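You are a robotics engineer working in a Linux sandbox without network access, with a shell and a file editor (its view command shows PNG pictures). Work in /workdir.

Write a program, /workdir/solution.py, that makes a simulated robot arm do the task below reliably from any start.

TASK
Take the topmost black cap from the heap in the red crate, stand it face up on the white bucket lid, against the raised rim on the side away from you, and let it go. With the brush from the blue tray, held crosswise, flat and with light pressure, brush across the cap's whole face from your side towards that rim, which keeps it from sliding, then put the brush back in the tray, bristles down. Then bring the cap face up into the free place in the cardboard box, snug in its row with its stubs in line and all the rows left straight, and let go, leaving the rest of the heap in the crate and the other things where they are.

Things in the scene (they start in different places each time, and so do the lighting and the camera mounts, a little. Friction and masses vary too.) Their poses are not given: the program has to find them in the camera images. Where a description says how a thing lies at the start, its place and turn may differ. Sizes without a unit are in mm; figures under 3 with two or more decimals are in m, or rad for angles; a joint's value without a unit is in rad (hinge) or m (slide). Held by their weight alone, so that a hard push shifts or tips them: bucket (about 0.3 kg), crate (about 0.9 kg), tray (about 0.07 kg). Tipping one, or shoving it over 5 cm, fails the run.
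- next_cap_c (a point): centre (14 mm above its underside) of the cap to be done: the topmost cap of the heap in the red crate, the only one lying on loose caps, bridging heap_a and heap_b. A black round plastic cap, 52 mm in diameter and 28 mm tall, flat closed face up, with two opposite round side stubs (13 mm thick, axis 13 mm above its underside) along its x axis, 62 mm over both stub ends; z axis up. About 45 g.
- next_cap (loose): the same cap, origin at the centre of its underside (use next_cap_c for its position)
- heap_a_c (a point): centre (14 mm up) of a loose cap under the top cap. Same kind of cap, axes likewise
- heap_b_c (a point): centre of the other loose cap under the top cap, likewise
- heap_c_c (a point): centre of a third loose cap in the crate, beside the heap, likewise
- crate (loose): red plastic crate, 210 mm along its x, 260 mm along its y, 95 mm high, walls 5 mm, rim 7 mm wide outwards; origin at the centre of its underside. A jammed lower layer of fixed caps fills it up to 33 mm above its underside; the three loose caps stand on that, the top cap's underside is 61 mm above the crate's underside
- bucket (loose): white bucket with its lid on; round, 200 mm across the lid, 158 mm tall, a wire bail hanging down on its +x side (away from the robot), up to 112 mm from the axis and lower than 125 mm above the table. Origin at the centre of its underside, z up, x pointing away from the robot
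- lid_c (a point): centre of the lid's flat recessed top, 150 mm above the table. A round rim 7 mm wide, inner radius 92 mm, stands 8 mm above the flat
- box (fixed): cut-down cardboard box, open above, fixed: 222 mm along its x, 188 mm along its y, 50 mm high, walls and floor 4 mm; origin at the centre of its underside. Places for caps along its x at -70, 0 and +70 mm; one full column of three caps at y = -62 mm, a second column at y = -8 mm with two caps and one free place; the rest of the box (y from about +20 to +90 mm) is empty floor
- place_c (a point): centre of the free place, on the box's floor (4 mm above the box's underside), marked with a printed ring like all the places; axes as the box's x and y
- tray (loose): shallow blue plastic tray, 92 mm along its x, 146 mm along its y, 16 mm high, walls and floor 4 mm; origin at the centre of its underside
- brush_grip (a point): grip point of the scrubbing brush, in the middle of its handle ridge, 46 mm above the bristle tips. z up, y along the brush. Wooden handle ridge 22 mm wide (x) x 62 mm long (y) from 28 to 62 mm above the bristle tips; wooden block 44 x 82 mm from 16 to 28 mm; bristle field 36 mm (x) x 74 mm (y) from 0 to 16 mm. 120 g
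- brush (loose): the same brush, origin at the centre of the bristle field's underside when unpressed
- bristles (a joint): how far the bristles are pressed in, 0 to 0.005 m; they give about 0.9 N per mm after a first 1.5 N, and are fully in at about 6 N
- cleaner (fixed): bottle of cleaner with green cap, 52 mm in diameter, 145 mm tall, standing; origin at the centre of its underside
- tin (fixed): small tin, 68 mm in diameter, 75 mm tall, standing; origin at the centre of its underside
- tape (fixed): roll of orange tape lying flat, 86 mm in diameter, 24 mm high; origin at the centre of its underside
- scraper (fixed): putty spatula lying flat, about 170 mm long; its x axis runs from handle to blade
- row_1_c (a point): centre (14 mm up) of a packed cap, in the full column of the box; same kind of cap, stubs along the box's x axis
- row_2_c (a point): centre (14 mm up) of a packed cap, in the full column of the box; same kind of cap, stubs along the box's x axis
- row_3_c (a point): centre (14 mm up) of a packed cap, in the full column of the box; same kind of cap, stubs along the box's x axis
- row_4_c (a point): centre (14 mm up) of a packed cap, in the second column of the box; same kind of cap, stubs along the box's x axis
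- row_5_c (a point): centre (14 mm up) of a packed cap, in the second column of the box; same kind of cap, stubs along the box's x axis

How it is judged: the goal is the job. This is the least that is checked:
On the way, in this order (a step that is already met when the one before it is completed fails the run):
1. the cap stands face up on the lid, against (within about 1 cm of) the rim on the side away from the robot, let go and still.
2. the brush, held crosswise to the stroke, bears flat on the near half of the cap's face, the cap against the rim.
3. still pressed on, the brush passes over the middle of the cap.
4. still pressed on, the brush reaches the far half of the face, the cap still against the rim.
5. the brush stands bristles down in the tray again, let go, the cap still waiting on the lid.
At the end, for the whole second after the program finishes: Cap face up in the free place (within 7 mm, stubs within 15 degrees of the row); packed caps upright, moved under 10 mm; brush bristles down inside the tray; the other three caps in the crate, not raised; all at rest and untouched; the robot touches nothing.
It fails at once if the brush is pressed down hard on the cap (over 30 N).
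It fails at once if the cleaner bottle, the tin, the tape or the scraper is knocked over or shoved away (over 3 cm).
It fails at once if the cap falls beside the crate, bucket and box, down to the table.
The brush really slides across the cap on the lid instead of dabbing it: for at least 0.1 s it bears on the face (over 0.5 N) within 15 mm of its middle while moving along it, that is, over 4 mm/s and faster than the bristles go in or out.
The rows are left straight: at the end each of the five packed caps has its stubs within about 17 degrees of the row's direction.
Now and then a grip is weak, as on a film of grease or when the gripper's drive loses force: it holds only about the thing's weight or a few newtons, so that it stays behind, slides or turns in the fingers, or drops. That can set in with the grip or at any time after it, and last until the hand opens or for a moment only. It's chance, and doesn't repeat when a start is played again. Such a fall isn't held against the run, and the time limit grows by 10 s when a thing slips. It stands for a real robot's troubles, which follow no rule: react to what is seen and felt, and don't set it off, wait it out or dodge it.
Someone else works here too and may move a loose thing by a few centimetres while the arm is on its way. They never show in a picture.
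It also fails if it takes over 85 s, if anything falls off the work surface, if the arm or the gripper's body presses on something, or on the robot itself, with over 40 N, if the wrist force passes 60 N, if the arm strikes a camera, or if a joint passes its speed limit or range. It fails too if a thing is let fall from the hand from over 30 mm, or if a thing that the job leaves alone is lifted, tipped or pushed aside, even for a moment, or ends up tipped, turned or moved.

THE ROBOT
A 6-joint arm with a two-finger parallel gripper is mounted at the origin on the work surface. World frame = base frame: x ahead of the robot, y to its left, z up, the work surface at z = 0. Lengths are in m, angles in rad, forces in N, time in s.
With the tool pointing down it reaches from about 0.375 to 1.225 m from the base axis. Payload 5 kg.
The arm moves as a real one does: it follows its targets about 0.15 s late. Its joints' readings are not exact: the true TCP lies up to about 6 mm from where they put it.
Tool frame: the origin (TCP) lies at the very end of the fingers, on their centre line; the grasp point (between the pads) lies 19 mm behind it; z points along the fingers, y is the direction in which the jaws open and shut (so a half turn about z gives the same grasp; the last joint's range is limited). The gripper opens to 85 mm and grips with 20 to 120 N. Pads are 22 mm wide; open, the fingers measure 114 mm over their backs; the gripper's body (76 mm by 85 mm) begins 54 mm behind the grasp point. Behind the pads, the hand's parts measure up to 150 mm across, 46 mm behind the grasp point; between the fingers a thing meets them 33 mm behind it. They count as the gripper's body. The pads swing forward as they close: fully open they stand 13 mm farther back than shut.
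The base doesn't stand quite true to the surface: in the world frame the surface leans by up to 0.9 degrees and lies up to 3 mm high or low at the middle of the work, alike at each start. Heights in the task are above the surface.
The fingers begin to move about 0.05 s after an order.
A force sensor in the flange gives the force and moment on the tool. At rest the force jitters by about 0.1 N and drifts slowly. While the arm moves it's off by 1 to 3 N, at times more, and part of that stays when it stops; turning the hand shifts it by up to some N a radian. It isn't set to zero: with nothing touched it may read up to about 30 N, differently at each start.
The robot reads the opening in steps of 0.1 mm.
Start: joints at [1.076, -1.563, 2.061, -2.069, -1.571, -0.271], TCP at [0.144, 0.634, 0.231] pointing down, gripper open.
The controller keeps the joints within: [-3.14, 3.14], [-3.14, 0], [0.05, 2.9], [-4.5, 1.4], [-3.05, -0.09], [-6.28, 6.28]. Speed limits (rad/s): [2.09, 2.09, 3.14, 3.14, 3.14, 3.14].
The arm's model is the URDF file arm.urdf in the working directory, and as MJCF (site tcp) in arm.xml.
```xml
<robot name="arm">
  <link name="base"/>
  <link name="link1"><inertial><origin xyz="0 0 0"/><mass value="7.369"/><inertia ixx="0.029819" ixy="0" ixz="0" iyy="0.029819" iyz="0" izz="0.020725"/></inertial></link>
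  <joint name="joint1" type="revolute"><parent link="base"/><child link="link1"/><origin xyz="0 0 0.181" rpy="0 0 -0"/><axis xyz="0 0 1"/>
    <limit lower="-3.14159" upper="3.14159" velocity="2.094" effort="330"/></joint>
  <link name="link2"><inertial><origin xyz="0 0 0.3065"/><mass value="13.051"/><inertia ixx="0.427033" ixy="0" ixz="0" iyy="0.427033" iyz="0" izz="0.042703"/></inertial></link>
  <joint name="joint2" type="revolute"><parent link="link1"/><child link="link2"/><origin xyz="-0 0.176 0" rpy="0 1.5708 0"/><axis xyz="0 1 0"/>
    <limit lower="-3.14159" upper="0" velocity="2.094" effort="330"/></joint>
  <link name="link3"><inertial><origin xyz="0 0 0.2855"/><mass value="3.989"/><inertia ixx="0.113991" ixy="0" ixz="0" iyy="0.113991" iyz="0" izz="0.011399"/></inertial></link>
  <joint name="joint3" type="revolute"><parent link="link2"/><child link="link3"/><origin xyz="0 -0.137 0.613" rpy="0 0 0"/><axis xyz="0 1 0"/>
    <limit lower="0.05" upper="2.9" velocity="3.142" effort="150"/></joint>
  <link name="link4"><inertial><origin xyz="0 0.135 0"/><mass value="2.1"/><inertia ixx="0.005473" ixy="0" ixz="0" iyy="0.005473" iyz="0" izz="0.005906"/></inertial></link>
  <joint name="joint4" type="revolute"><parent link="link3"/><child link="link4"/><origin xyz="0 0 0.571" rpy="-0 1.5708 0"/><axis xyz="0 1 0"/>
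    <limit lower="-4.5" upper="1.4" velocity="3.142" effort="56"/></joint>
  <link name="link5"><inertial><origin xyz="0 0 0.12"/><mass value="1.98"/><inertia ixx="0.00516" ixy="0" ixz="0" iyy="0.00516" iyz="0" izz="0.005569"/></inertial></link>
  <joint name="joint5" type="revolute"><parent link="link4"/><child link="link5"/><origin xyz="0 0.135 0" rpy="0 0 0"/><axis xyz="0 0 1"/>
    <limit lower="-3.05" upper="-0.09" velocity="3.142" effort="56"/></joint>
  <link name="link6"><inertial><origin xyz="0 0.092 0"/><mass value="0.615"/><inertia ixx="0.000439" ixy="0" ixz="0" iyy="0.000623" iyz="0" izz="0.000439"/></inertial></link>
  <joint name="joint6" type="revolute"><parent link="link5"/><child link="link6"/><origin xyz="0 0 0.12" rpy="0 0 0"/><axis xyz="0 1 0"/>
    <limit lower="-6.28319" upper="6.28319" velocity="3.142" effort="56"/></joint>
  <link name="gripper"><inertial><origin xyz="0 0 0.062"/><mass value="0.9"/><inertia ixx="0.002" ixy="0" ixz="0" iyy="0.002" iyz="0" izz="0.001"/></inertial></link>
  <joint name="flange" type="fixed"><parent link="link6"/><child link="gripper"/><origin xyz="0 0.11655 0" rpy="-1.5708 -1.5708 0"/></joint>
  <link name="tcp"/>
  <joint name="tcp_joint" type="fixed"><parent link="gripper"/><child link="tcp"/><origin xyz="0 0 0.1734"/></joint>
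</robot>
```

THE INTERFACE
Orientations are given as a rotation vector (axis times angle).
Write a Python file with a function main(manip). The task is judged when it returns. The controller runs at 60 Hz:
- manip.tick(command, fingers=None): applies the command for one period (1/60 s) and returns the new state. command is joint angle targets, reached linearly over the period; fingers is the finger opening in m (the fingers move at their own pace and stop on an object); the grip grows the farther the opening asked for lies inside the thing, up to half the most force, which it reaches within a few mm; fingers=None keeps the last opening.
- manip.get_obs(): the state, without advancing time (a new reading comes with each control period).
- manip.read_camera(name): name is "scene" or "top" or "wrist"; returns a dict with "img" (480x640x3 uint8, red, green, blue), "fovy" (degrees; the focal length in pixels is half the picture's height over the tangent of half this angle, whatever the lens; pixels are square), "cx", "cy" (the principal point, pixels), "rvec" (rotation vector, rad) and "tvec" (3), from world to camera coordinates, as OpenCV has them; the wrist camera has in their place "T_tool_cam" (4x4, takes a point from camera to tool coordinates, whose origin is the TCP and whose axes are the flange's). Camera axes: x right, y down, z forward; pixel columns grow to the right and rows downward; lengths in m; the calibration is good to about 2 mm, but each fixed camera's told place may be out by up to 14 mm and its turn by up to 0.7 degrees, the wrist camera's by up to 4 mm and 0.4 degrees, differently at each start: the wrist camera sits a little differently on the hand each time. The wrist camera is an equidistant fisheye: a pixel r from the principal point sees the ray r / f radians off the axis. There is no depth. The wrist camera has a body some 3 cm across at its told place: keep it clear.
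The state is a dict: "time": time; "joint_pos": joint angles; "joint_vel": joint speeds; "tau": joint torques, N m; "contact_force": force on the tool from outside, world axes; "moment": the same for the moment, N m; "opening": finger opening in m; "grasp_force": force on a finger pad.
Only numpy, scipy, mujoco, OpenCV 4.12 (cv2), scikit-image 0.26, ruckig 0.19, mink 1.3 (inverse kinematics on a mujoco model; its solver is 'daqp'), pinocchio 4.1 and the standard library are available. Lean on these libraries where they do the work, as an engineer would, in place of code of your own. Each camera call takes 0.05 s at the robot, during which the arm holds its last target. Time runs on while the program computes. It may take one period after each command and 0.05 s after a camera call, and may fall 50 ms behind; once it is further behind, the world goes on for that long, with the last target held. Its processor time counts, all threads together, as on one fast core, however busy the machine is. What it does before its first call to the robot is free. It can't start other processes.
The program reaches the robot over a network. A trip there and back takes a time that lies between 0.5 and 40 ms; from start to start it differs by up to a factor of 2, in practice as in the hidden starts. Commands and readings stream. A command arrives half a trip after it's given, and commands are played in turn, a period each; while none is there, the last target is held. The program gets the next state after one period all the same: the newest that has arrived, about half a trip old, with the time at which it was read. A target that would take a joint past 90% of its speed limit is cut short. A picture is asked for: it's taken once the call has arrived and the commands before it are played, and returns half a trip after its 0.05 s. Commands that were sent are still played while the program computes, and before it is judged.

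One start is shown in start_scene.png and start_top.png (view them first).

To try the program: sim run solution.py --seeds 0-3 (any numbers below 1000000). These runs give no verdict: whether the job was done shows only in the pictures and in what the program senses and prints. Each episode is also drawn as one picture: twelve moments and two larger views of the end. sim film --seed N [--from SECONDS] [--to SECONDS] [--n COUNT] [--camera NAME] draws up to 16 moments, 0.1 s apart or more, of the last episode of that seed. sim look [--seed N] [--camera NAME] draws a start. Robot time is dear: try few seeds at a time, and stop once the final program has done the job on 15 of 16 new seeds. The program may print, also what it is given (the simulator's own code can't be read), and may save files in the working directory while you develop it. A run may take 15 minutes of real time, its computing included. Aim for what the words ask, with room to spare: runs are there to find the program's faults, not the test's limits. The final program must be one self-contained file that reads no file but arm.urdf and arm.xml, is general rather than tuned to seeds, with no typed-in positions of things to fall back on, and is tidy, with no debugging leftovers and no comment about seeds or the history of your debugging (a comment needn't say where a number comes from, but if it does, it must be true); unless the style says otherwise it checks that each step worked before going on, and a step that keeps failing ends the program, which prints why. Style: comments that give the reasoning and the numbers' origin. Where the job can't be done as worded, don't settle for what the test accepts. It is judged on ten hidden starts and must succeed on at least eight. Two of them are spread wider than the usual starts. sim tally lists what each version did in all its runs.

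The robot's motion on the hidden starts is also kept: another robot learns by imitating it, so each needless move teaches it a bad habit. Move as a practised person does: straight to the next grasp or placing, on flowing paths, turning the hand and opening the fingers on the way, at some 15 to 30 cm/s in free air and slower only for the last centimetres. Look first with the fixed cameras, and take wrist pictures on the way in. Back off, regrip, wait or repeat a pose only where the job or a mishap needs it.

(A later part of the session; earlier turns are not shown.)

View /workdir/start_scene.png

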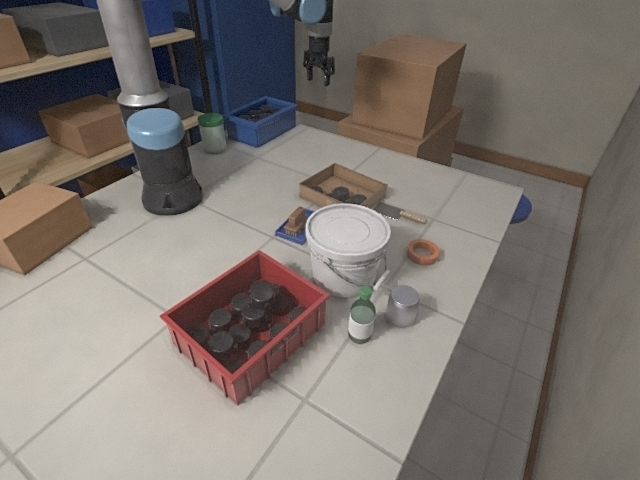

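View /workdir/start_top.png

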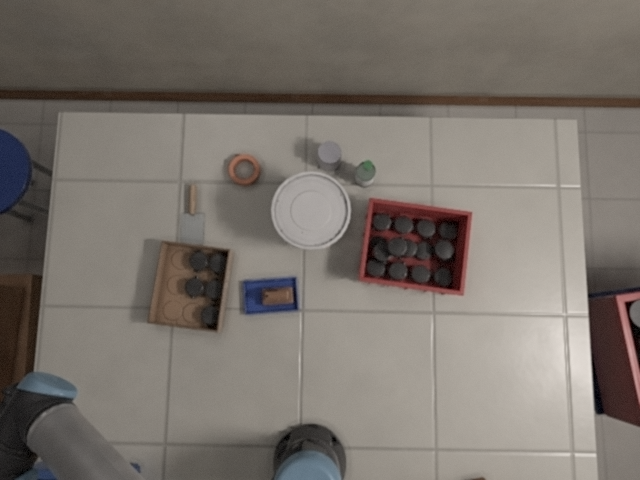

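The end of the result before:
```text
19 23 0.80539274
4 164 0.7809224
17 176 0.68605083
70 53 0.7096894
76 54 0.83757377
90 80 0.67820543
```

```bash
cd /workdir; python3 - <<'E'
s=open('solution.py').read()
a=s.index("def locate_rim(");b=s.index("def locate_lid(")
s=s[:a]+'''def locate_rim(view, walls, guess, reach):
    sigma = pose(0.02, 0.02, 2 * MM * view.fisheye, 0.1)
    p, _ = view.scan(view.warmth, walls.outline(view, guess), guess, reach, 3.5 * MM, 4, spread(0.16, 0.04), True)
    p, _ = view.fit(view.warmth, walls.outline(view, p), p, sigma, (10, 6, 4), signed=True)
    return view.fit(view.rgb, walls.rim, p, sigma, (3, 2, 2))


'''+s[b:]
s=s.replace('''        return p, np.mean((np.abs(offset - J @ step) < 1.2) & (b > 2))
''','''        agree = (np.abs(offset - J @ step) < 1.3) & (b > 2)
        pinned = np.linalg.eigvalsh(normal[agree].T @ normal[agree])[0] > 5
        return p, agree.mean() * pinned
''')
s=s.replace('''def tray_edges(view, p):
    return silhouette(place(view.eye, inverse(p)), [(92, 146, 15), (92, 146, 1)], [], 4)


''','').replace("tray_edges(view","TRAY.outline(view")
s=s.replace('''        return silhouette(place(view.eye, inverse(p)), self.slabs, [], 8)
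''','''        return silhouette(place(view.eye, inverse(p)), self.slabs, [], self.step)

    def holds(self, p, point, margin=0.0):
        return (np.abs(place(point[:3], inverse(p))[:2]) < self.inner / 2 - margin).all()

    def distance(self, p, points):
        local = np.abs(place(points, inverse(p)))
        sideways = np.maximum((local[..., :2] - self.outer / 2).max(-1), (self.inner / 2 - local[..., :2]).min(-1))
        return np.maximum(sideways, local[..., 2] - self.height)
''').replace('''    def __init__(self, outer, inner, foot, height):
        self.rim = model(rectangle(*outer, height, 8), rectangle(*inner, height, 8))
        self.slabs = [(*outer, height), (*foot, 0)]''','''    def __init__(self, outer, inner, foot, height, step):
        self.rim = model(rectangle(*outer, height, step), rectangle(*inner, height, step))
        self.slabs, self.step = [(*outer, height), (*foot, 0)], step''').replace("(210, 260), 95)","(210, 260), 95, 8)").replace("(222, 188), 50)\n","(222, 188), 50, 7)\nTRAY = Walls((92, 146), (84, 138), (92, 146), 15, 4)\nBUCKET_BODY = [model(circle(102, 158, 16), circle(90, 0, 16))[:, :3]]\n")
s=s.replace('''# ---------------------------------------------------------------- vision
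''','''def hand_points(opening):
    h, tip = opening / 2 / MM, pad_setback(opening) / MM
    half = np.vstack([block((-11, -5, 0, 5, 11), (h, h + 4, h + 8), (tip,)), block((-7, 7), (h + 15,), (tip + 20,)),
                      block((-12, 12), (h + 20, h + 33), (tip + 45,)), block((-38, 38), (0, 43), (73,)),
                      block((-12, 12), (70,), (80,)), block((51, 81), (25,), (124,))])
    return np.vstack([half, half * [1, -1, 1]])


def cylinder_distance(p, radius, height, points):
    return np.maximum(np.linalg.norm(points[..., :2] - p[:2], axis=-1) - radius, points[..., 2] - p[2] - height)


# ---------------------------------------------------------------- vision
''')
a=s.index("class Cap:");b=s.index("# ---------------------------------------------------------------- motion")
s=s[:a]+'''class Cap:
    name, width, openings = "cap", 2 * CAP_R, (70 * MM, 58 * MM)
    body = [model(circle(30, 0, 12), circle(28, 29, 12))[:, :3]]
    pose = None

    @staticmethod
    def locate(view, guess, reach):
        p, score = locate_cap(view, guess, reach)
        return p if score > 0.55 else None

    @staticmethod
    def candidates(view, around):
        scores = view.score_map(view.rgb, CAP_TOP, around, 150 * MM, 1.5 * MM, 3)
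        return peaks(scores, around, 1.5 * MM, (0,), 0.45)

    @staticmethod
    def in_hand(view, held):
        poses = [compose(view.hand, held + pose(x, 0, z)) for z in np.arange(3, -13, -1.5) * MM
                 for x in spread(2 * MM, 1 * MM)]
        p = poses[np.argmax(view.rate(view.grey, cap_edges(view, poses[0]), poses, 0.4 * MM, 1.5))]
        p, quality = view.fit(view.grey, cap_edges(view, p), p, pose(2 * MM, 2 * MM, 2 * MM, 0.03, 0.03, 0.03), (4, 3, 2))
        seen = relative(view.hand, p)
        say("  held", seen - held, quality)
        if quality < 0.5:
            return held
        seen[1] = 0
        if tilt(seen) < np.radians(4):
            seen[4:] = 0
        return seen


class Brush:
    name, width, openings = "brush", 22 * MM, (46 * MM, 34 * MM)
    body = [block((-24, 24), (-43, 43), (0, 29)), block((-12, 12), (-32, 32), (28, 63))]
    pose = None

    @staticmethod
    def locate(view, guess, reach):
        p, quality = locate_brush(view, guess, reach)
        return p if quality > 0.7 else None

    @staticmethod
    def candidates(view, around):
        yaws = spread(np.pi / 2, 0.15)
        scores = view.score_map(view.warmth, BRUSH_TOP, around, 150 * MM, 3 * MM, 4, yaws, signed=True)
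        return peaks(scores, around, 3 * MM, yaws, 0.25)

    @staticmethod
    def in_hand(view, held):
        p = compose(view.hand, held)
        edges = np.vstack([brush_edges(view, p), BRUSH_HOLE])
        p, quality = view.fit(view.warmth, edges, p, pose(1 * MM, 1 * MM, 10 * MM, 0.01, 0, 0.1), (12, 8, 4, 3, 2), True)
        seen = relative(view.hand, p)
        say("  held", seen - held, quality)
        moved = abs(seen[2] - held[2]) > 4.5 * MM or tilt(relative(held, seen)) > np.radians(4)
        return seen if quality > 0.6 and moved else held


'''+s[b:]
s=s.replace("BRUSH_HOLE = ","BRUSH_TOP = model(rectangle(43.6, 81.4, 24, 3))\nBRUSH_HOLE = ",1)
s=s.replace('''def spread(''','''def peaks(scores, guess, res, yaws, floor):
    scores, found = scores.copy(), []
    while scores.max() > floor and len(found) < 8:
        found.append(best_of(scores, guess, res, yaws))
        _, i, j = np.unravel_index(np.argmax(scores), scores.shape)
        n = round(25 * MM / res)
        scores[:, max(i - n, 0):i + n, max(j - n, 0):j + n] = 0
    return found


def spread(''')
s=s.replace('''        self.origin, self.legs = self.origin + self.towards(self.actual) + self.goal - self.origin + UP * 3 * MM, []
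''','''        self.origin, self.legs = self.goal + self.towards(self.actual) + UP * 3 * MM, []
''')
a=s.index("class Job:")
s=s[:a]+'''class Job:
    def __init__(self, manip):
        self.manip, self.arm = manip, Arm(manip)
        self.cap, self.brush = Cap(), Brush()
        self.holding, self.held = None, None
        self.heap_view, self.on_heap, self.loose_caps = None, True, []
        self.brushed = self.packed = False

    def survey(self):
        top = View.fixed(self.manip.read_camera("top"))
        self.crate, _ = locate_rim(top, CRATE, colour_blob(top, 0.095, (0.222, 0.272), (335, 370), 0.3), 15 * MM)
        self.box, _ = locate_rim(top, BOX, colour_blob(top, 0.05, (0.222, 0.188), (12, 50), 0.2), 20 * MM)
        self.place_x = free_place(top, self.box)
        self.arm.calibrate()
        self.tray, _ = locate_tray(top, colour_blob(top, 0.016, (0.092, 0.146), (200, 260), 0.3), 12 * MM, 0)
        self.brush.pose, _ = locate_brush(top, self.tray + UP * FLOOR, 36 * MM)
        self.lid, _ = locate_lid(top, pose(*AREA_CORNER + AREA_SIZE / 2), 0.3)
        scene = View.fixed(self.manip.read_camera("scene"))
        crate, _ = locate_rim(scene, CRATE, self.crate, 50 * MM)
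        cap, _ = best_of(heap_scores(top, self.crate) + heap_scores(scene, crate), pose(*crate[:2], HEAP_Z), 2 * MM)
        self.cap.pose = locate_cap(scene, cap, 4 * MM)[0] + pose(*(self.crate - crate)[:2])
        say("top", self.crate, self.cap.pose, self.box, self.place_x, self.tray, self.brush.pose, self.lid)

    # -- where things are

    def on_lid(self, thing):
        return thing is not self.holding and apart(thing.pose, self.lid) < RIM_R and thing.pose[2] > 0.1

    def cap_at_rim(self, slack):
        x, y = (self.cap.pose - self.lid)[:2]
        return (self.on_lid(self.cap) and tilt(self.cap.pose) < 0.1 and abs(np.arctan2(y, x)) < 0.2
                and np.hypot(x, y) > RIM_R - CAP_R - slack)

    def brush_in_tray(self):
        corners = place(block((-19, 19), (-38, 38), (0,)), self.brush.pose)
        return (self.holding is not self.brush and tilt(self.brush.pose) < 0.1
                and all(TRAY.holds(self.tray, corner) for corner in corners))

    def packed_caps(self):
        return [compose(self.box, pose(x, y, FLOOR)) for x in PLACES_X for y in (ROW_Y, FULL_ROW_Y)
                if (x, y) != (self.place_x, ROW_Y)]

    def supports(self, p):
        if apart(p, self.lid) < RIM_R:
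            return [self.lid[2] + LID_Z, self.lid[2] + LID_Z + CAP_H]
        if CRATE.holds(self.crate, p):
            return [self.crate[2] + LAYER_Z, self.crate[2] + HEAP_Z]
        if BOX.holds(self.box, p):
            return [self.box[2] + FLOOR, self.box[2] + FLOOR + CAP_H]
        return [self.tray[2] + (FLOOR if TRAY.holds(self.tray, p) else 0)]

    def room(self, hands, opening):
        points = np.array([place(hand_points(opening), hand) for hand in hands])
        gaps = [walls.distance(p, points) for walls, p in ((CRATE, self.crate), (BOX, self.box), (TRAY, self.tray))]
        gaps += [cylinder_distance(self.lid, 0.1, RIM_Z - 3 * MM, points)]
        gaps += [cylinder_distance(p, CAP_R, CAP_H, points) for p in self.packed_caps() + self.loose_caps]
        return np.min(gaps, (0, 2))

    # -- looking

    def look(self):
        view = self.arm.look()
        if self.holding:
            self.held = self.holding.in_hand(view, self.held)
            view.hide(self.holding.body, compose(view.hand, self.held))
        return view

    def see_crate(self, view):
        crate, quality = locate_rim(view, CRATE, self.crate, 60 * MM)
        say("crate", crate, quality)
        if quality > 0.7:
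            self.cap.pose, self.crate = compose(crate, relative(self.crate, self.cap.pose)), crate
            self.heap_view = self.heap_view or (view, crate)
        return quality > 0.7

    def see_lid(self, view):
        lid, quality = locate_lid(view, self.lid, 60 * MM)
        say("lid", lid, quality)
        if quality > 0.4:
            for thing in filter(self.on_lid, (self.cap, self.brush)):
                thing.pose = thing.pose + lid - self.lid
            self.lid = lid
        return quality > 0.4

    def see_tray(self, view):
        view.hide(BUCKET_BODY, self.lid)
        tray, quality = locate_tray(view, self.tray, 60 * MM, 0 if self.holding else 2 * MM)
        say("tray", tray, quality)
        if quality > 0.5:
            if TRAY.holds(self.tray, self.brush.pose):
                self.brush.pose = compose(tray, relative(self.tray, self.brush.pose))
            self.tray = tray
        return quality > 0.5

    def see_box(self, view):
        box, quality = locate_rim(view, BOX, self.box, 40 * MM)
        say("box", box, quality)
        if quality > 0.75:
            self.box = box
        return quality > 0.75

    def see(self, thing, view):
        reach = 45 * MM
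        if self.on_lid(thing):
            self.see_lid(view)
        elif TRAY.holds(self.tray, thing.pose):
            self.see_tray(view)
        elif thing is self.cap and CRATE.holds(self.crate, thing.pose):
            self.see_crate(view)
            reach = reach if self.on_heap else 12 * MM
        elif BOX.holds(self.box, thing.pose):
            reach = 15 * MM
        found = thing.locate(view, thing.pose, reach)
        say(" ", thing.name, found)
        if found is not None:
            thing.pose = found
        return found is not None

    def was_there_before(self, p):
        if any(apart(p, other) < 20 * MM and abs(p[2] - other[2]) < 15 * MM for other in self.packed_caps()):
            return True
        if not CRATE.holds(self.crate, p) or p[2] > self.crate[2] + HEAP_Z - 10 * MM:
            return False
        view, crate = self.heap_view
        return view.scan(view.rgb, CAP_TOP, compose(crate, relative(self.crate, p)), 4 * MM, 1 * MM, 2)[1] > 0.4

    def find(self, thing):
        arm, spot = self.arm, thing.pose
        arm.fingers = thing.openings[0]
        high = self.travel_height() + 60 * MM
        for vantage in (at_height(arm.goal, max(arm.goal[2], spot[2] + 70 * MM)), at_height(arm.goal, high),
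                        at_height(arm.goal, high) + pose(yaw=np.pi - 0.1)):
            arm.run_to(arm.move(pose(*vantage[:4]), 0.2).end + 0.2)
            view = self.look()
            levels = sorted({self.tray[2], *(z for p in (self.lid, self.crate) for z in self.supports(p))})
            options = [(score, p) for z in levels if z < view.hand[2] for p, score in thing.candidates(view, pose(*spot[:2], z))
                       if min(abs(p[2] - s) for s in self.supports(p)) < 8 * MM]
            self.loose_caps, best = [], None
            for score, p in sorted(options, key=lambda option: -option[0]):
                p = thing.locate(view, at_height(p, min(self.supports(p), key=lambda s: abs(s - p[2]))), 8 * MM)
                say("option", p, score)
                if p is not None and thing is self.cap and self.was_there_before(p):
                    self.loose_caps.append(p)
                elif p is not None and best is None:
                    best = p
            if best is not None:
                thing.pose = best
                return
        raise GiveUp(f"the {thing.name} does not stand upright anywhere near where it was lost")

    # -- moving

    def travel_height(self):
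        top = max([self.lid[2] + RIM_Z] + [place(np.vstack(thing.body), thing.pose)[:, 2].max()
                                           for thing in (self.cap, self.brush) if thing is not self.holding])
        return top + 22 * MM - (self.held[2] if self.holding else 0)

    def approach(self, aim, see, hover, opening=None):
        arm = self.arm

        def above():
            return compose(aim(), UP * hover)
        start, goal = arm.goal, above()
        if apart(start, goal) > 40 * MM:
            high = max(self.travel_height(), goal[2])
            if high > start[2] + 1 * MM:
                arm.move(at_height(start, high), overlap=np.inf)
            middle = (start + goal)[:2] / 2
            across = arm.move(at_height(goal, high), overlap=0.55 if high - arm.target[2] > 80 * MM else 0.35,
                              bow=pose(*middle * max(0.45 / np.linalg.norm(middle) - 1, 0)))
            if high > goal[2] + 1 * MM:
                arm.move(goal, overlap=0.5)
            arm.run_to(across.start + 0.4)
            arm.fingers = opening or arm.fingers
            arm.run_to(across.end - (0.25 if high > goal[2] + 50 * MM else 0.55))
            if see(self.look()):
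                arm.steer(above())
        else:
            arm.fingers = opening or arm.fingers
            if goal[2] > start[2] + 5 * MM:
                arm.move(at_height(start, goal[2]), 0.15, overlap=np.inf)
            arm.move(goal, 0.15, overlap=0.25)
        for _ in range(3):
            arm.run_to(arm.end - 0.4)
            planned = aim()
            last = arm.move(planned, NEAR, overlap=0.4)
            arm.run_to(last.start + 0.2)
            if see(self.look()) and apart(aim(), planned) < 8 * MM and abs(arm.towards(aim())[3]) < 0.3:
                arm.steer(aim())
                return
            arm.halt()
            arm.move(above(), NEAR)
        arm.run_to(arm.end)
        raise Mishap("the goal is not where it should be")

    def turning(self, hand):
        return abs(self.arm.towards(hand)[3])

    def pick(self, thing, grips):
        arm = self.arm

        def options():
            return [compose(thing.pose, compose(pose(yaw=a), grip)) for grip in grips for a in (0, np.pi)]
        opening = next((o for o in thing.openings if self.room(options(), o).max() > 3 * MM), thing.openings[-1])

        def aim():
            hands = options()
            merit = np.minimum(self.room(hands, opening), 3 * MM) - 0.5 * MM * np.array([self.turning(h) for h in hands])
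            return hands[np.argmax(merit)]
        self.holding = None
        try:
            self.approach(aim, lambda view: self.see(thing, view), 45 * MM, opening)
        except Mishap:
            self.find(thing)
            raise
        arm.run_to(arm.end + 0.05, guarded=True)
        try:
            arm.close(thing.width)
        except Mishap:
            arm.open(opening)
            raise
        self.holding, self.held = thing, relative(arm.goal, thing.pose)
        self.held[1] = 0

    def hands_for(self, p):
        return [compose(compose(p, pose(yaw=a)), inverse(self.held)) for a in (0, np.pi)]

    def lower(self, aim, see, hover, threshold, shy=pose()):
        self.approach(lambda: aim() + shy + UP * 7 * MM, see, hover)
        rest = self.arm.touch(threshold, -shy)
        say("touch", (self.arm.actual - aim())[2] / MM)
        return rest

    def set_down(self, aim, see, hover, threshold, shy=pose()):
        arm = self.arm
        self.lower(aim, see, hover, threshold, shy)
        arm.origin[2] += arm.actual[2] - arm.goal[2]
        arm.run_to(arm.end)
        see(self.look())
        miss = arm.towards(aim())
        say("miss", miss)
        if np.linalg.norm(miss[:2]) > 5 * MM or abs(miss[2]) > 5 * MM:
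            arm.back_off()
            raise Mishap("it touched down beside its place")

    def let_go(self, opening, rise):
        arm, thing = self.arm, self.holding
        thing.pose, self.holding = compose(arm.goal, self.held), None
        thing.pose[4:] = 0
        thing.pose[2] = min(self.supports(thing.pose), key=lambda z: abs(z - thing.pose[2]))
        arm.open(opening)
        return arm.move(pose(*arm.goal[:4]) + UP * rise, FAST if rise > 80 * MM else 0.15)

    # -- the steps

    @staticmethod
    def cap_grip(degrees, depth, shift=0.0):
        return compose(pose(yaw=np.radians(degrees)), pose(shift, 0, CAP_H - depth - pad_setback(2 * CAP_R)))

    def stand_cap(self):
        if not self.holding:
            self.pick(self.cap, [self.cap_grip(angle, 16 * MM) for angle in spread(30, 5)])

        def aim():
            spot = self.lid + pose(RIM_R - CAP_R - 1 * MM, 0, LID_Z, np.pi / 2)
            return min(self.hands_for(spot), key=self.turning)
        self.set_down(aim, self.see_lid, 28 * MM, 2.0, pose(-3 * MM))
        self.arm.run_to(self.let_go(64 * MM, 40 * MM).start + 0.25)
        if not self.see(self.cap, self.look()):
            self.find(self.cap)
        say("  gap", self.cap.pose - self.lid)
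        if not self.cap_at_rim(6 * MM):
            raise Mishap("the cap does not stand against the rim")

    def pick_brush(self):
        if not self.holding:
            self.pick(self.brush, [pose(0, 0, 38 * MM, np.pi / 2)])

    def brush_cap(self):
        arm = self.arm
        self.pick_brush()

        def aim():
            return min(self.hands_for(pose(*self.cap.pose[:3]) + pose(-22 * MM, 0, CAP_H)), key=self.turning)

        def see(view):
            if not self.see_lid(view):
                return False
            cap, score = view.scan(view.rgb, CAP_TOP, self.cap.pose, 45 * MM, 1 * MM, 2)
            say("  cap", cap - self.lid, score)
            if score > 0.65:
                self.cap.pose = cap
            if not self.cap_at_rim(9 * MM):
                arm.halt()
                raise Mishap("the cap has left the rim")
            return True
        rest = self.lower(aim, see, 18 * MM, 1.0)
        start = arm.goal
        stroke = arm.add(Leg(pose(43 * MM), arm.clock + 0.1, STROKE, ramp=0.2))
        loads = []
        while arm.clock < stroke.end:
            loads.append(arm.force()[2] - rest[2])
            rate = np.clip(3 * MM * (loads[-1] - PRESS), -CREEP, CREEP)
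            arm.origin[2] = max(arm.origin[2] + rate * DT, start[2] - 12 * MM)
            arm.step()
        say("load", *np.percentile(loads, [0, 10, 50, 100]))
        arm.move(arm.goal + UP * 22 * MM, 0.15)
        if np.percentile(loads, 10) < 1:
            raise Mishap("the brush did not bear on the cap all the way")
        self.brushed = True

    def return_brush(self):
        self.pick_brush()
        self.set_down(lambda: min(self.hands_for(self.tray + UP * FLOOR), key=self.turning), self.see_tray, 35 * MM, 1.0)
        self.arm.run_to(self.let_go(44 * MM, self.cap.pose[2] + CAP_H + 30 * MM - self.arm.goal[2]).start + 0.25)
        if not self.see(self.brush, self.look()):
            self.find(self.brush)
        if not self.brush_in_tray():
            raise Mishap("the brush does not stand in the tray")

    def pack_cap(self):
        arm = self.arm
        if not self.holding:
            self.pick(self.cap, [self.cap_grip(-43 * side, 14 * MM, 5 * MM) for side in (1, -1) if side * self.place_x >= 0])

        def aim():
            hands = self.hands_for(compose(self.box, pose(self.place_x, ROW_Y, FLOOR)))
            return max(hands, key=lambda hand: np.sin(hand[3] - self.box[3]))
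        self.set_down(aim, self.see_box, 45 * MM, 2.0, pose(*2 * MM * turn(self.box)[:2, 1]))
        arm.run_to(self.let_go(57 * MM, 70 * MM).end - 0.1)
        view = self.look()
        self.see_box(view)
        if not self.see(self.cap, view):
            self.find(self.cap)
        error = relative(self.box, self.cap.pose) - pose(self.place_x, ROW_Y)
        say("packed", error)
        if np.linalg.norm(error[:2]) > 5 * MM or abs(wrap(error[3], np.pi)) > np.radians(10):
            raise Mishap("the cap is not in line with its row")
        arm.run_to(arm.end + 0.15)
        self.packed = True

    def next_step(self):
        if self.brushed:
            return self.pack_cap if self.brush_in_tray() else self.return_brush
        if self.cap_at_rim(6 * MM):
            return self.brush_cap
        return self.return_brush if self.holding is self.brush else self.stand_cap

    def run(self):
        self.survey()
        failures = Counter()
        while not self.packed:
            step = self.next_step()
            try:
                step()
            except Mishap as mishap:
                print(f"{step.__name__}: {mishap}")
                failures[step] += 1
                if failures[step] == TRIES:
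                    raise GiveUp(f"{step.__name__} failed {TRIES} times") from mishap
                if self.holding and not self.arm.gripping:
                    thing, self.holding = self.holding, None
                    thing.pose = at_height(self.arm.goal, self.supports(self.arm.goal)[-1])
                    self.find(thing)
                    self.on_heap &= thing is not self.cap


def main(manip):
    try:
        Job(manip).run()
    except GiveUp as reason:
        print("stopped:", reason)
'''
s=s.replace('import cv2\n','from collections import Counter\n\nimport cv2\n',1)
open('solution.py','w').write(s)
E
python3 dev/ev.py 1 2 3 6 | grep -E 'box|crate|<<<|2 tray'; dev/go.sh 0-3
```

```text
1 crate 3.8 [482.6, -260.9, -1.3, 7.4] range [0.0, 0.0, 0.0, 0.0] q 0.99-0.99 
1 crate 5.1 [482.2, -261.9, -0.6, 7.3] range [0.0, 0.0, 0.0, 0.0] q 1.00-1.00 
1 box 26.8 [473.6, 366.7, 0.8, 1.6] range [0.0, 0.0, 0.0, 0.0] q 1.00-1.00 
1 box 27.5 [473.8, 367.6, 0.9, 1.5] range [0.0, 0.0, 0.0, 0.0] q 0.99-0.99 
1 box 29.5 [473.6, 367.7, 0.9, 1.4] range [0.0, 0.0, 0.0, 0.0] q 0.95-0.96 
2 crate 4.3 [495.5, -393.1, -1.5, -5.1] range [0.0, 0.0, 0.0, 0.0] q 0.97-0.97 
2 crate 5.4 [494.9, -392.7, -0.5, -5.4] range [0.0, 0.0, 0.1, 0.0] q 1.00-1.00 
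2 box 25.7 [551.2, 401.9, 0.8, 0.0] range [0.0, 0.0, 0.0, 0.0] q 0.96-0.96 
2 box 26.4 [551.8, 401.0, -0.7, 0.2] range [0.0, 0.0, 0.1, 0.0] q 1.00-1.00 
2 box 28.7 [552.0, 400.9, 0.7, 0.2] range [0.0, 0.0, 0.0, 0.0] q 1.00-1.00 
2 tray 8.3 [567.7, -112.9, 2.4, 16.1] range [2.1, 2.6, 1.6, 2.3] q 0.00-0.00 <<<
2 tray 11.5 [548.8, -113.4, 1.3, 2.0] range [0.1, 0.3, 4.8, 0.3] q 0.83-1.00 
2 tray 11.9 [548.3, -113.0, -0.1, 2.2] range [0.9, 0.2, 5.4, 0.1] q 0.57-1.00 
2 tray 14.3 [551.2, -132.5, 1.6, 2.4] range [2.9, 65.9, 5.2, 0.3] q 0.00-0.00 <<<
2 tray 18.4 [550.2, -151.2, -0.7, 1.9] range [0.6, 1.3, 3.2, 0.1] q 0.96-0.96 
2 tray 19.2 [548.3, -112.9, -1.7, 2.2] range [0.5, 0.7, 4.1, 0.2] q 0.60-1.00 
2 tray 20.2 [548.7, -112.6, 0.4, 2.2] range [0.6, 0.3, 5.4, 0.2] q 0.67-1.00 
2 tray 21.9 [548.9, -113.0, 0.6, 2.2] range [0.6, 0.0, 1.9, 0.0] q 0.69-1.00 
2 tray 22.8 [552.8, -139.7, 0.4, 2.7] range [0.5, 1.2, 2.8, 0.4] q 0.86-0.90 
3 crate 4.2 [540.3, -302.6, -1.6, 0.5] range [0.0, 0.0, 0.0, 0.0] q 0.98-0.98 
3 crate 4.6 [540.4, -302.5, -1.4, 0.5] range [0.0, 0.0, 0.0, 0.0] q 0.98-0.98 
3 box 24.0 [517.8, 286.2, 2.1, 0.2] range [0.0, 0.0, 0.0, 0.0] q 0.98-0.99 
3 box 24.7 [518.1, 286.3, 1.0, 0.1] range [0.0, 0.0, 0.0, 0.0] q 1.00-1.00 
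3 box 25.6 [518.2, 286.3, 0.9, -0.1] range [0.0, 0.0, 0.0, 0.0] q 0.99-0.99 
3 box 28.1 [518.3, 286.3, 1.0, -0.0] range [0.0, 0.0, 0.0, 0.0] q 1.00-1.00 
6 crate 4.2 [617.9, -251.7, -1.9, 4.3] range [0.0, 0.0, 0.0, 0.0] q 1.00-1.00 
6 crate 4.6 [617.7, -251.4, -1.0, 4.4] range [0.0, 0.0, 0.0, 0.0] q 1.00-1.00 
6 box 27.9 [394.6, 276.9, 2.7, -6.9] range [0.0, 0.0, 0.0, 0.0] q 0.94-0.94 
6 box 28.5 [395.0, 278.0, 0.5, -7.0] range [0.0, 0.0, 0.0, 0.0] q 1.00-1.00 
6 box 31.5 [395.3, 277.9, 0.8, -7.0] range [0.0, 0.0, 0.0, 0.0] q 1.00-1.00 
seed 0: ran (29.92 s)
  peaks (forces smoothed over 0.04 s; joint_speed as a share of its limit): {'wrist_N': 17.6, 'joint_speed': 0.42}
  printed:
      0.0 top [564.8, -334.5, 0.0, 1.6] [587.9, -277.6, 61.0, 22.8] [566.2, 406.0, 0.0, 9.2] -0.07 [498.8, 79.5, 0.0, -5.7] [498.9, 91.4, 4.0, -10.9] [723.5, 61.9, 0.0, 0.0]
      4.1 crate [564.6, -332.7, -0.5, 2.9] 0.95
      4.1   cap [586.5, -277.7, 60.5, -159.7]
      4.6 crate [564.6, -333.1, -1.6, 2.8] 1.0
      4.6   cap [586.6, -278.7, 59.4, -159.2]
      7.3   held [0.9, 0.0, 1.1, -0.9, -0.2, -0.5] 0.67
      7.3 lid [715.5, 68.3, -1.2, 0.0] 0.88
      7.7   held [0.2, 0.2, 0.7, -0.4, -0.2, -0.2] 0.63
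      7.7 lid [716.0, 67.5, -0.6, 0.0] 0.8
      8.9 touch 0.21
      9.0   held [0.1, 0.5, 0.4, -0.5, -0.4, -0.3] 0.7
      9.0 lid [715.9, 66.7, -0.8, 0.0] 0.81
      9.0 miss [-0.0, -0.9, -0.9, 0.5]
      9.5 lid [716.0, 66.8, -0.6, 0.0] 0.74
      9.5   cap [780.7, 68.1, 149.4, -90.9]
      9.5   gap [64.7, 1.3, 150.0, -90.9]
     10.8 tray [488.2, 81.8, -0.0, -4.3] 1.0
     10.8   brush [488.8, 94.0, 4.0, -9.3]
     11.3 tray [491.1, 81.2, -1.1, -3.9] 1.0
     11.3   brush [491.6, 93.6, 2.9, -9.1]
     13.9   held [-0.3, 0.0, 1.0, -0.1, -0.0, -0.3] 0.98
     13.9 lid [716.5, 68.2, -1.5, 0.0] 0.85
     13.9   cap [63.7, 1.3, 150.0, -90.9] 0.81
     14.3   held [-0.3, -0.0, 1.3, -0.0, 0.0, -0.5] 1.0
     14.3 lid [716.5, 67.2, -0.6, 0.0] 0.85
     14.3   cap [65.7, 2.3, 150.0, -90.9] 0.42
     15.6 touch -0.96
     16.9 load 1.62 2.58 2.83 3.42
     18.6   held [0.0, 0.2, 0.9, -0.2] 1.0
     18.6 tray [489.5, 81.5, -1.1, -4.1] 1.0
     19.1   held [0.2, 0.1, 2.1, -0.1, -0.0, -0.3] 1.0
     19.1 tray [491.0, 81.4, -1.1, -4.0] 1.0
     20.3 touch 0.16
     20.4   held [-0.1, 0.1, 2.3, -0.1, -0.0, -0.5] 1.0
     20.4 tray [491.5, 81.2, -1.1, -4.0] 1.0
     20.4 miss [0.5, -0.2, -0.2, -0.0]
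     20.9 tray [491.5, 81.2, -0.5, -3.9] 1.0
     20.9   brush [490.9, 81.2, 3.5, -4.0]
     22.1 lid [718.7, 68.0, -1.9, 0.0] 0.93
     22.1   cap None
     22.5 lid [718.0, 66.3, -0.8, 0.0] 0.8
     22.5   cap [782.5, 67.6, 149.2, -90.1]
     25.4   held [0.5, 0.0, -2.2, 0.4, 0.9, -1.5] 0.78
     25.4 box [549.3, 409.6, 0.8, 9.9] 0.99
     25.9   held [0.2, 0.2, 1.0, 0.1, 0.9, -1.5] 0.8
     25.9 box [550.9, 407.9, -0.0, 10.2] 0.98
     27.3 touch -0.97
     27.3   held [-0.1, 0.3, 0.1, -0.1, 0.5, -1.6] 0.76
     27.3 box [551.0, 407.6, -0.2, 10.0] 0.68
     27.3 miss [0.1, 0.1, 0.9, 0.1]
     28.4 box [551.0, 407.9, 0.2, 10.2] 0.99
     28.4   cap [482.9, 388.5, 4.0, -170.9]
     28.4 packed [-0.5, 0.9, 3.8, 178.9]
seed 1: ran (37.13 s, 0.05 s of it while the program computed)
  peaks (forces smoothed over 0.04 s; joint_speed as a share of its limit): {'wrist_N': 16.62, 'joint_speed': 0.42}
  printed:
      0.0 top [467.9, -239.0, 0.0, 6.5] [468.6, -191.2, 61.0, 156.8] [465.1, 385.5, 0.0, 0.9] 0.07 [407.0, 128.0, 0.0, -5.5] [411.5, 141.0, 4.0, -5.7] [683.4, -27.6, 0.0, 0.0]
      3.7 crate [482.7, -260.9, -1.3, 7.3] 0.97
      3.7   cap [484.0, -212.3, 59.7, -176.1]
      4.2 crate [482.3, -261.4, -0.7, 7.3] 1.0
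      4.2   cap [481.0, -211.3, 60.3, -174.2]
      6.7   held [-1.2, -0.3, 0.0, -0.9, 0.1, -1.1] 0.72
      6.7 lid [697.3, -44.9, -1.7, 0.0] 0.68
      7.1   held [0.5, 0.0, 1.5, -0.2, 0.4, 0.5] 0.75
      7.1 lid [699.0, -45.2, -0.1, 0.0] 0.67
      8.2 touch 0.43
      8.3   held [0.3, 0.3, 0.1, -0.8, 0.1, 0.6] 0.7
      8.3 lid [700.5, -45.6, -0.3, 0.0] 0.59
      8.3 miss [1.6, -0.2, -0.7, 0.8]
      8.8 lid [700.6, -45.6, -0.3, 0.0] 0.63
      8.8   cap [763.9, -45.2, 149.7, -91.0]
      8.8   gap [63.4, 0.5, 150.0, -91.0]
     10.6 tray [419.2, 109.5, 0.2, -4.8] 1.0
     10.6   brush [424.6, 123.5, 4.2, -5.1]
     11.0 tray [419.6, 108.9, -2.2, -4.8] 1.0
     11.0   brush [424.9, 122.8, 1.8, -5.0]
     13.9   held [-0.1, -0.2, 0.7, -0.1, -0.0, -0.9] 1.0
     13.9 lid [701.0, -44.0, -0.7, 0.0] 0.9
     13.9   cap [64.4, 1.5, 150.0, -91.0] 0.9
     14.3   held [-0.1, -0.0, 2.2, -0.1, -0.0, 0.1] 1.0
     14.3 lid [700.5, -45.2, -0.3, 0.0] 0.74
     14.3   cap [65.4, 0.5, 150.0, -91.0] 0.44
     15.7 touch -2.52
     17.1 load 1.59 2.37 2.92 3.45
     19.0   held [0.1, -0.3, 1.7, -0.1, 0.0, 0.5] 1.0
     19.0 tray [418.6, 109.8, -2.2, -4.7] 1.0
     19.6   held [0.2, -0.0, 3.9, -0.2, -0.0, 1.3] 1.0
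     19.6 tray [419.0, 109.3, -2.2, -4.8] 1.0
     20.7 touch 0.22
     20.8   held [0.1, 0.0, 3.6, -0.2, -0.0, 1.0] 1.0
     20.8 tray [419.1, 108.8, -2.2, -4.9] 0.96
     20.8 miss [0.1, -0.5, -0.2, -0.1]
     21.3 tray [419.0, 108.8, -1.2, -4.8] 0.98
     21.3   brush [418.6, 109.3, 2.8, -4.9]
     22.8 lid [700.2, -44.4, -0.5, 0.0] 0.79
     22.8   cap None
     23.1 lid [699.9, -45.6, -1.0, 0.0] 0.84
     23.1   cap [764.4, -44.3, 149.0, -90.0]
     26.3   held [-0.6, 0.6, -3.8, -0.6, -1.7, 1.0] 0.66
     26.3 box [473.6, 367.7, 1.7, 1.5] 0.99
     26.8   held [0.3, 0.4, 0.7, -0.2, -1.4, 0.1] 0.61
     26.8 box [473.8, 367.7, 0.7, 1.5] 0.96
     28.4 touch -4.4
     28.4   held [-0.8, 0.4, -2.0, 0.1, -1.7, -0.0] 0.64
     28.4 box [474.1, 367.5, 0.8, 1.2] 0.94
     28.4 miss [-0.3, -0.1, 6.5, -0.4]
     29.2 pack_cap: it touched down beside its place
     29.8   held [1.3, -0.2, 4.2, 1.2, -0.4, 0.1] 0.75
     29.8 box [473.8, 367.6, 0.9, 1.4] 0.99
     31.2 touch -2.38
     31.3   held [-0.7, 0.1, -3.1, -0.8, -1.4, -0.5] 0.59
     31.3 box [474.1, 367.5, 0.7, 1.3] 0.91
     31.3 miss [-0.2, 0.1, 5.3, 0.6]
     32.1 pack_cap: it touched down beside its place
     32.6   held [-0.4, 0.1, -1.1, -0.3, -1.6, -0.2] 0.68
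     32.6 box [473.7, 367.6, 0.9, 1.4] 0.95
     34.5 touch -6.53
     34.5   held [0.9, 1.0, 2.0, -0.4, -2.7, 0.9] 0.74
     34.5 box [474.2, 367.5, 0.8, 1.2] 0.94
     34.5 miss [1.1, -1.0, 4.4, 0.2]
     35.6 box [473.7, 367.7, 0.8, 1.5] 0.96
     35.6   cap [542.0, 362.8, 4.8, -178.2]
     35.6 packed [-1.8, 1.4, 3.9, -179.7]
seed 2: ran (29.52 s)
  peaks (forces smoothed over 0.04 s; joint_speed as a share of its limit): {'wrist_N': 14.85, 'joint_speed': 0.42}; upsets: ['bucket was moved 19 mm at 8.6 s']
  printed:
      0.0 top [502.8, -393.3, 0.0, -6.1] [485.6, -338.0, 61.0, 148.0] [568.7, 403.1, 0.0, -0.6] 0.0 [560.2, -114.3, 0.0, 0.7] [562.3, -117.0, 4.0, -2.6] [542.1, 91.9, 0.0, 0.0]
      4.1 crate [495.5, -393.6, -1.0, -5.1] 0.97
      4.1   cap [477.9, -337.8, 60.0, -162.9]
      5.0 crate [494.6, -392.4, -0.9, -4.9] 1.0
      5.0   cap [477.2, -339.4, 60.1, -161.8]
      7.9   held [1.5, 0.3, 1.8, -0.3, 0.4, 0.6] 0.69
      7.9 lid [527.6, 92.6, 0.7, 0.0] 0.75
      8.4   held [-0.2, -0.1, -1.3, 0.0, -1.2, -1.3] 0.74
      8.4 lid [529.6, 91.5, 0.3, 0.0] 0.83
      9.6 touch -1.05
      9.7   held [-0.0, 0.0, -0.2, -0.3, -1.7, -0.7] 0.7
      9.7 lid [546.3, 81.4, -0.6, 0.0] 0.79
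      9.7 miss [16.7, -10.0, 0.4, 0.3]
     10.5 stand_cap: it touched down beside its place
     11.1   held [0.0, 0.1, -0.0, 0.2, -1.5, -1.1] 0.7
     11.1 lid [546.5, 81.3, 0.0, 0.0] 0.83
     12.3 touch -1.05
     12.4   held [-0.1, -0.0, 0.0, -0.0, -1.6, -0.7] 0.68
     12.4 lid [548.4, 81.3, -0.1, 0.0] 0.87
     12.4 miss [1.9, -0.1, 0.9, 0.0]
     12.9 lid [548.2, 81.3, -0.2, 0.0] 0.79
     12.9   cap [611.6, 81.2, 149.8, -89.9]
     12.9   gap [63.4, -0.0, 150.0, -89.9]
     14.0 tray [548.0, -116.9, -1.1, 2.6] 1.0
     14.0   brush [551.3, -121.0, 2.9, -1.0]
     14.4 tray [547.7, -114.0, -3.9, 2.2] 1.0
     14.4   brush [551.1, -118.1, 0.1, -1.5]
     16.8   held [0.3, 0.0, 5.2, 0.2, -0.0, 3.3] 0.95
     16.8 lid [547.0, 82.7, -0.9, 0.0] 0.0
     17.2   held [-0.1, 0.2, -1.7, -0.1, 0.0, -3.0] 1.0
     17.2 lid [548.4, 82.1, 0.2, 0.0] 0.84
     17.2   cap [63.4, -1.0, 150.0, -89.9] 0.33
     18.1 touch 2.7
     19.4 load 1.42 2.3 2.69 3.76
     20.7   held [-0.3, 0.1, -0.6, -0.1, 0.0, -1.9] 0.97
     20.7 tray [547.8, -114.8, -3.9, 2.3] 1.0
     21.3   held [-0.1, -0.0, 1.5, -0.1, 0.0, -1.5] 0.97
     21.3 tray [548.3, -114.0, -3.9, 2.2] 1.0
     22.0 touch 6.9
     22.0   held [-0.1, 0.1, 0.7, -0.1, 0.0, -2.1] 1.0
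     22.0 tray [548.8, -114.3, -3.9, 2.2] 0.66
     22.0 miss [0.5, -0.3, -6.9, -0.0]
     22.8 return_brush: it touched down beside its place
     23.1   held [-0.1, 0.1, 0.8, -0.2, 0.0, -1.9] 0.97
     23.1 tray [548.7, -114.3, -3.9, 2.1] 0.95
     23.8 touch 6.81
     23.8   held [-0.1, 0.1, 0.7, -0.2, 0.0, -2.1] 1.0
     23.8 tray [548.8, -114.4, -3.9, 2.2] 0.66
     23.8 miss [0.2, -0.2, -6.8, 0.1]
     24.6 return_brush: it touched down beside its place
     24.9   held [-0.1, 0.1, 0.7, -0.2, 0.0, -2.0] 1.0
     24.9 tray [548.6, -114.3, -3.9, 2.2] 0.89
     25.6 touch 7.32
     25.6   held [-0.1, 0.1, 0.7, -0.2, 0.0, -2.1] 1.0
     25.6 tray [548.8, -114.4, -3.9, 2.2] 0.66
     25.6 miss [0.2, -0.1, -7.3, -0.0]
     26.4 return_brush: it touched down beside its place
     26.7   held [-0.1, 0.1, 0.7, -0.2, 0.0, -2.0] 0.97
     26.7 tray [548.7, -114.3, -3.9, 2.2] 0.75
     27.3 touch 7.24
     27.4   held [-0.1, 0.1, 0.7, -0.2, 0.0, -2.1] 0.97
     27.4 tray [548.8, -114.4, -3.9, 2.2] 0.66
     27.4 miss [0.1, -0.1, -7.2, 0.0]
     28.2 return_brush: it touched down beside its place
     28.2 stopped: return_brush failed 4 times
seed 3: ran (27.02 s, 0.05 s of it while the program computed)
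  peaks (forces smoothed over 0.04 s; joint_speed as a share of its limit): {'wrist_N': 10.73, 'joint_speed': 0.31}; upsets: ['bucket was moved 25 mm at 2.8 s']
  printed:
      0.0 top [537.7, -317.2, 0.0, -0.3] [524.9, -268.6, 61.0, 52.6] [521.0, 273.6, 0.0, -0.5] 0.07 [447.8, -62.1, 0.0, 1.2] [447.9, -57.1, 4.0, -2.6] [650.9, 12.6, 0.0, 0.0]
      4.0 crate [540.4, -302.4, -1.7, 0.5] 1.0
      4.0   cap [526.2, -250.5, 59.3, 69.3]
      4.5 crate [540.3, -302.6, -1.5, 0.4] 0.98
      4.5   cap [526.2, -250.8, 59.5, 69.6]
      6.9   held [-0.9, 0.0, 0.9, 1.4, -0.6, -0.5] 0.78
      6.9 lid [636.4, 47.9, -1.1, 0.0] 0.88
      7.4   held [-0.1, -0.2, -0.5, 0.1, -1.0, -0.7] 0.79
      7.4 lid [637.5, 48.0, -0.6, 0.0] 0.83
      8.6 touch -0.87
      8.7   held [0.1, -0.0, 0.1, -0.0, -1.0, -0.2] 0.69
      8.7 lid [638.7, 48.2, -0.9, 0.0] 0.74
      8.7 miss [1.2, 0.1, 0.4, 0.0]
      9.2 lid [638.9, 48.0, -0.6, 0.0] 0.71
      9.2   cap [702.7, 48.1, 149.4, 90.1]
      9.2   gap [63.9, 0.1, 150.0, 90.1]
     10.5 tray [449.4, -47.1, -0.3, 1.7] 1.0
     10.5   brush [448.3, -42.3, 3.7, -2.1]
     10.9 tray [449.8, -47.2, -1.0, 1.7] 1.0
     10.9   brush [448.7, -42.4, 3.0, -1.9]
     13.4   held [-0.6, -0.3, -1.8, -0.2, -0.0, 0.2] 0.93
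     13.4 lid [637.7, 49.7, -1.0, 0.0] 0.82
     13.4   cap [62.9, -0.9, 150.0, 90.1] 0.78
     13.9   held [-0.5, -0.3, -0.5, -0.0, -0.0, -0.1] 0.95
     13.9 lid [638.3, 48.7, -0.4, 0.0] 0.91
     13.9   cap [64.9, 1.1, 150.0, 90.1] 0.42
     15.1 touch -1.05
     16.5 load 1.62 2.31 2.83 3.69
     18.0   held [-0.1, 0.2, 1.1, -0.2, 0.0, -0.3] 1.0
     18.0 tray [449.1, -47.1, -1.0, 1.7] 1.0
     18.6   held [0.2, -0.1, 4.7, -0.0, -0.0, -1.1] 0.97
     18.6 tray [450.0, -47.3, -1.0, 1.8] 1.0
     19.3 touch 5.63
     19.3   held [-0.2, 0.2, -2.4, -0.1, -0.0, 0.6] 1.0
     19.3 tray [450.2, -47.4, -1.0, 1.7] 1.0
     19.3 miss [0.3, -0.1, -5.6, -0.1]
     20.1 return_brush: it touched down beside its place
     20.4   held [-0.1, 0.2, -2.5, -0.0, -0.0, 0.8] 1.0
     20.4 tray [450.2, -47.3, -1.0, 1.7] 1.0
     21.1 touch 5.32
     21.2   held [-0.2, 0.2, -2.5, -0.2, -0.0, 0.7] 1.0
     21.2 tray [450.2, -47.4, -1.0, 1.7] 1.0
     21.2 miss [0.0, -0.0, -5.3, -0.0]
     22.0 return_brush: it touched down beside its place
     22.3   held [-0.0, 0.2, -2.5, -0.0, -0.0, 0.8] 1.0
     22.3 tray [450.1, -47.3, -1.0, 1.7] 1.0
     23.0 touch 5.33
     23.1   held [-0.2, 0.2, -2.4, -0.1, -0.0, 0.6] 1.0
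     23.1 tray [450.3, -47.4, -1.0, 1.7] 1.0
     23.1 miss [0.1, -0.2, -5.3, -0.0]
     23.9 return_brush: it touched down beside its place
     24.2   held [-0.0, 0.2, -2.5, -0.0, -0.0, 0.8] 1.0
     24.2 tray [450.1, -47.2, -1.0, 1.8] 1.0
     24.9 touch 5.3
     24.9   held [-0.2, 0.2, -2.5, -0.1, -0.0, 0.7] 1.0
     24.9 tray [450.3, -47.4, -1.0, 1.8] 1.0
     24.9 miss [0.1, -0.2, -5.3, 0.0]
     25.7 return_brush: it touched down beside its place
     25.7 stopped: return_brush failed 4 times
seed 0 drawn, picture: /workdir/pics/film_24_0.png
seed 1 drawn, picture: /workdir/pics/film_24_1.png
seed 2 drawn, picture: /workdir/pics/film_24_2.png
seed 3 drawn, picture: /workdir/pics/film_24_3.png
4 run
```

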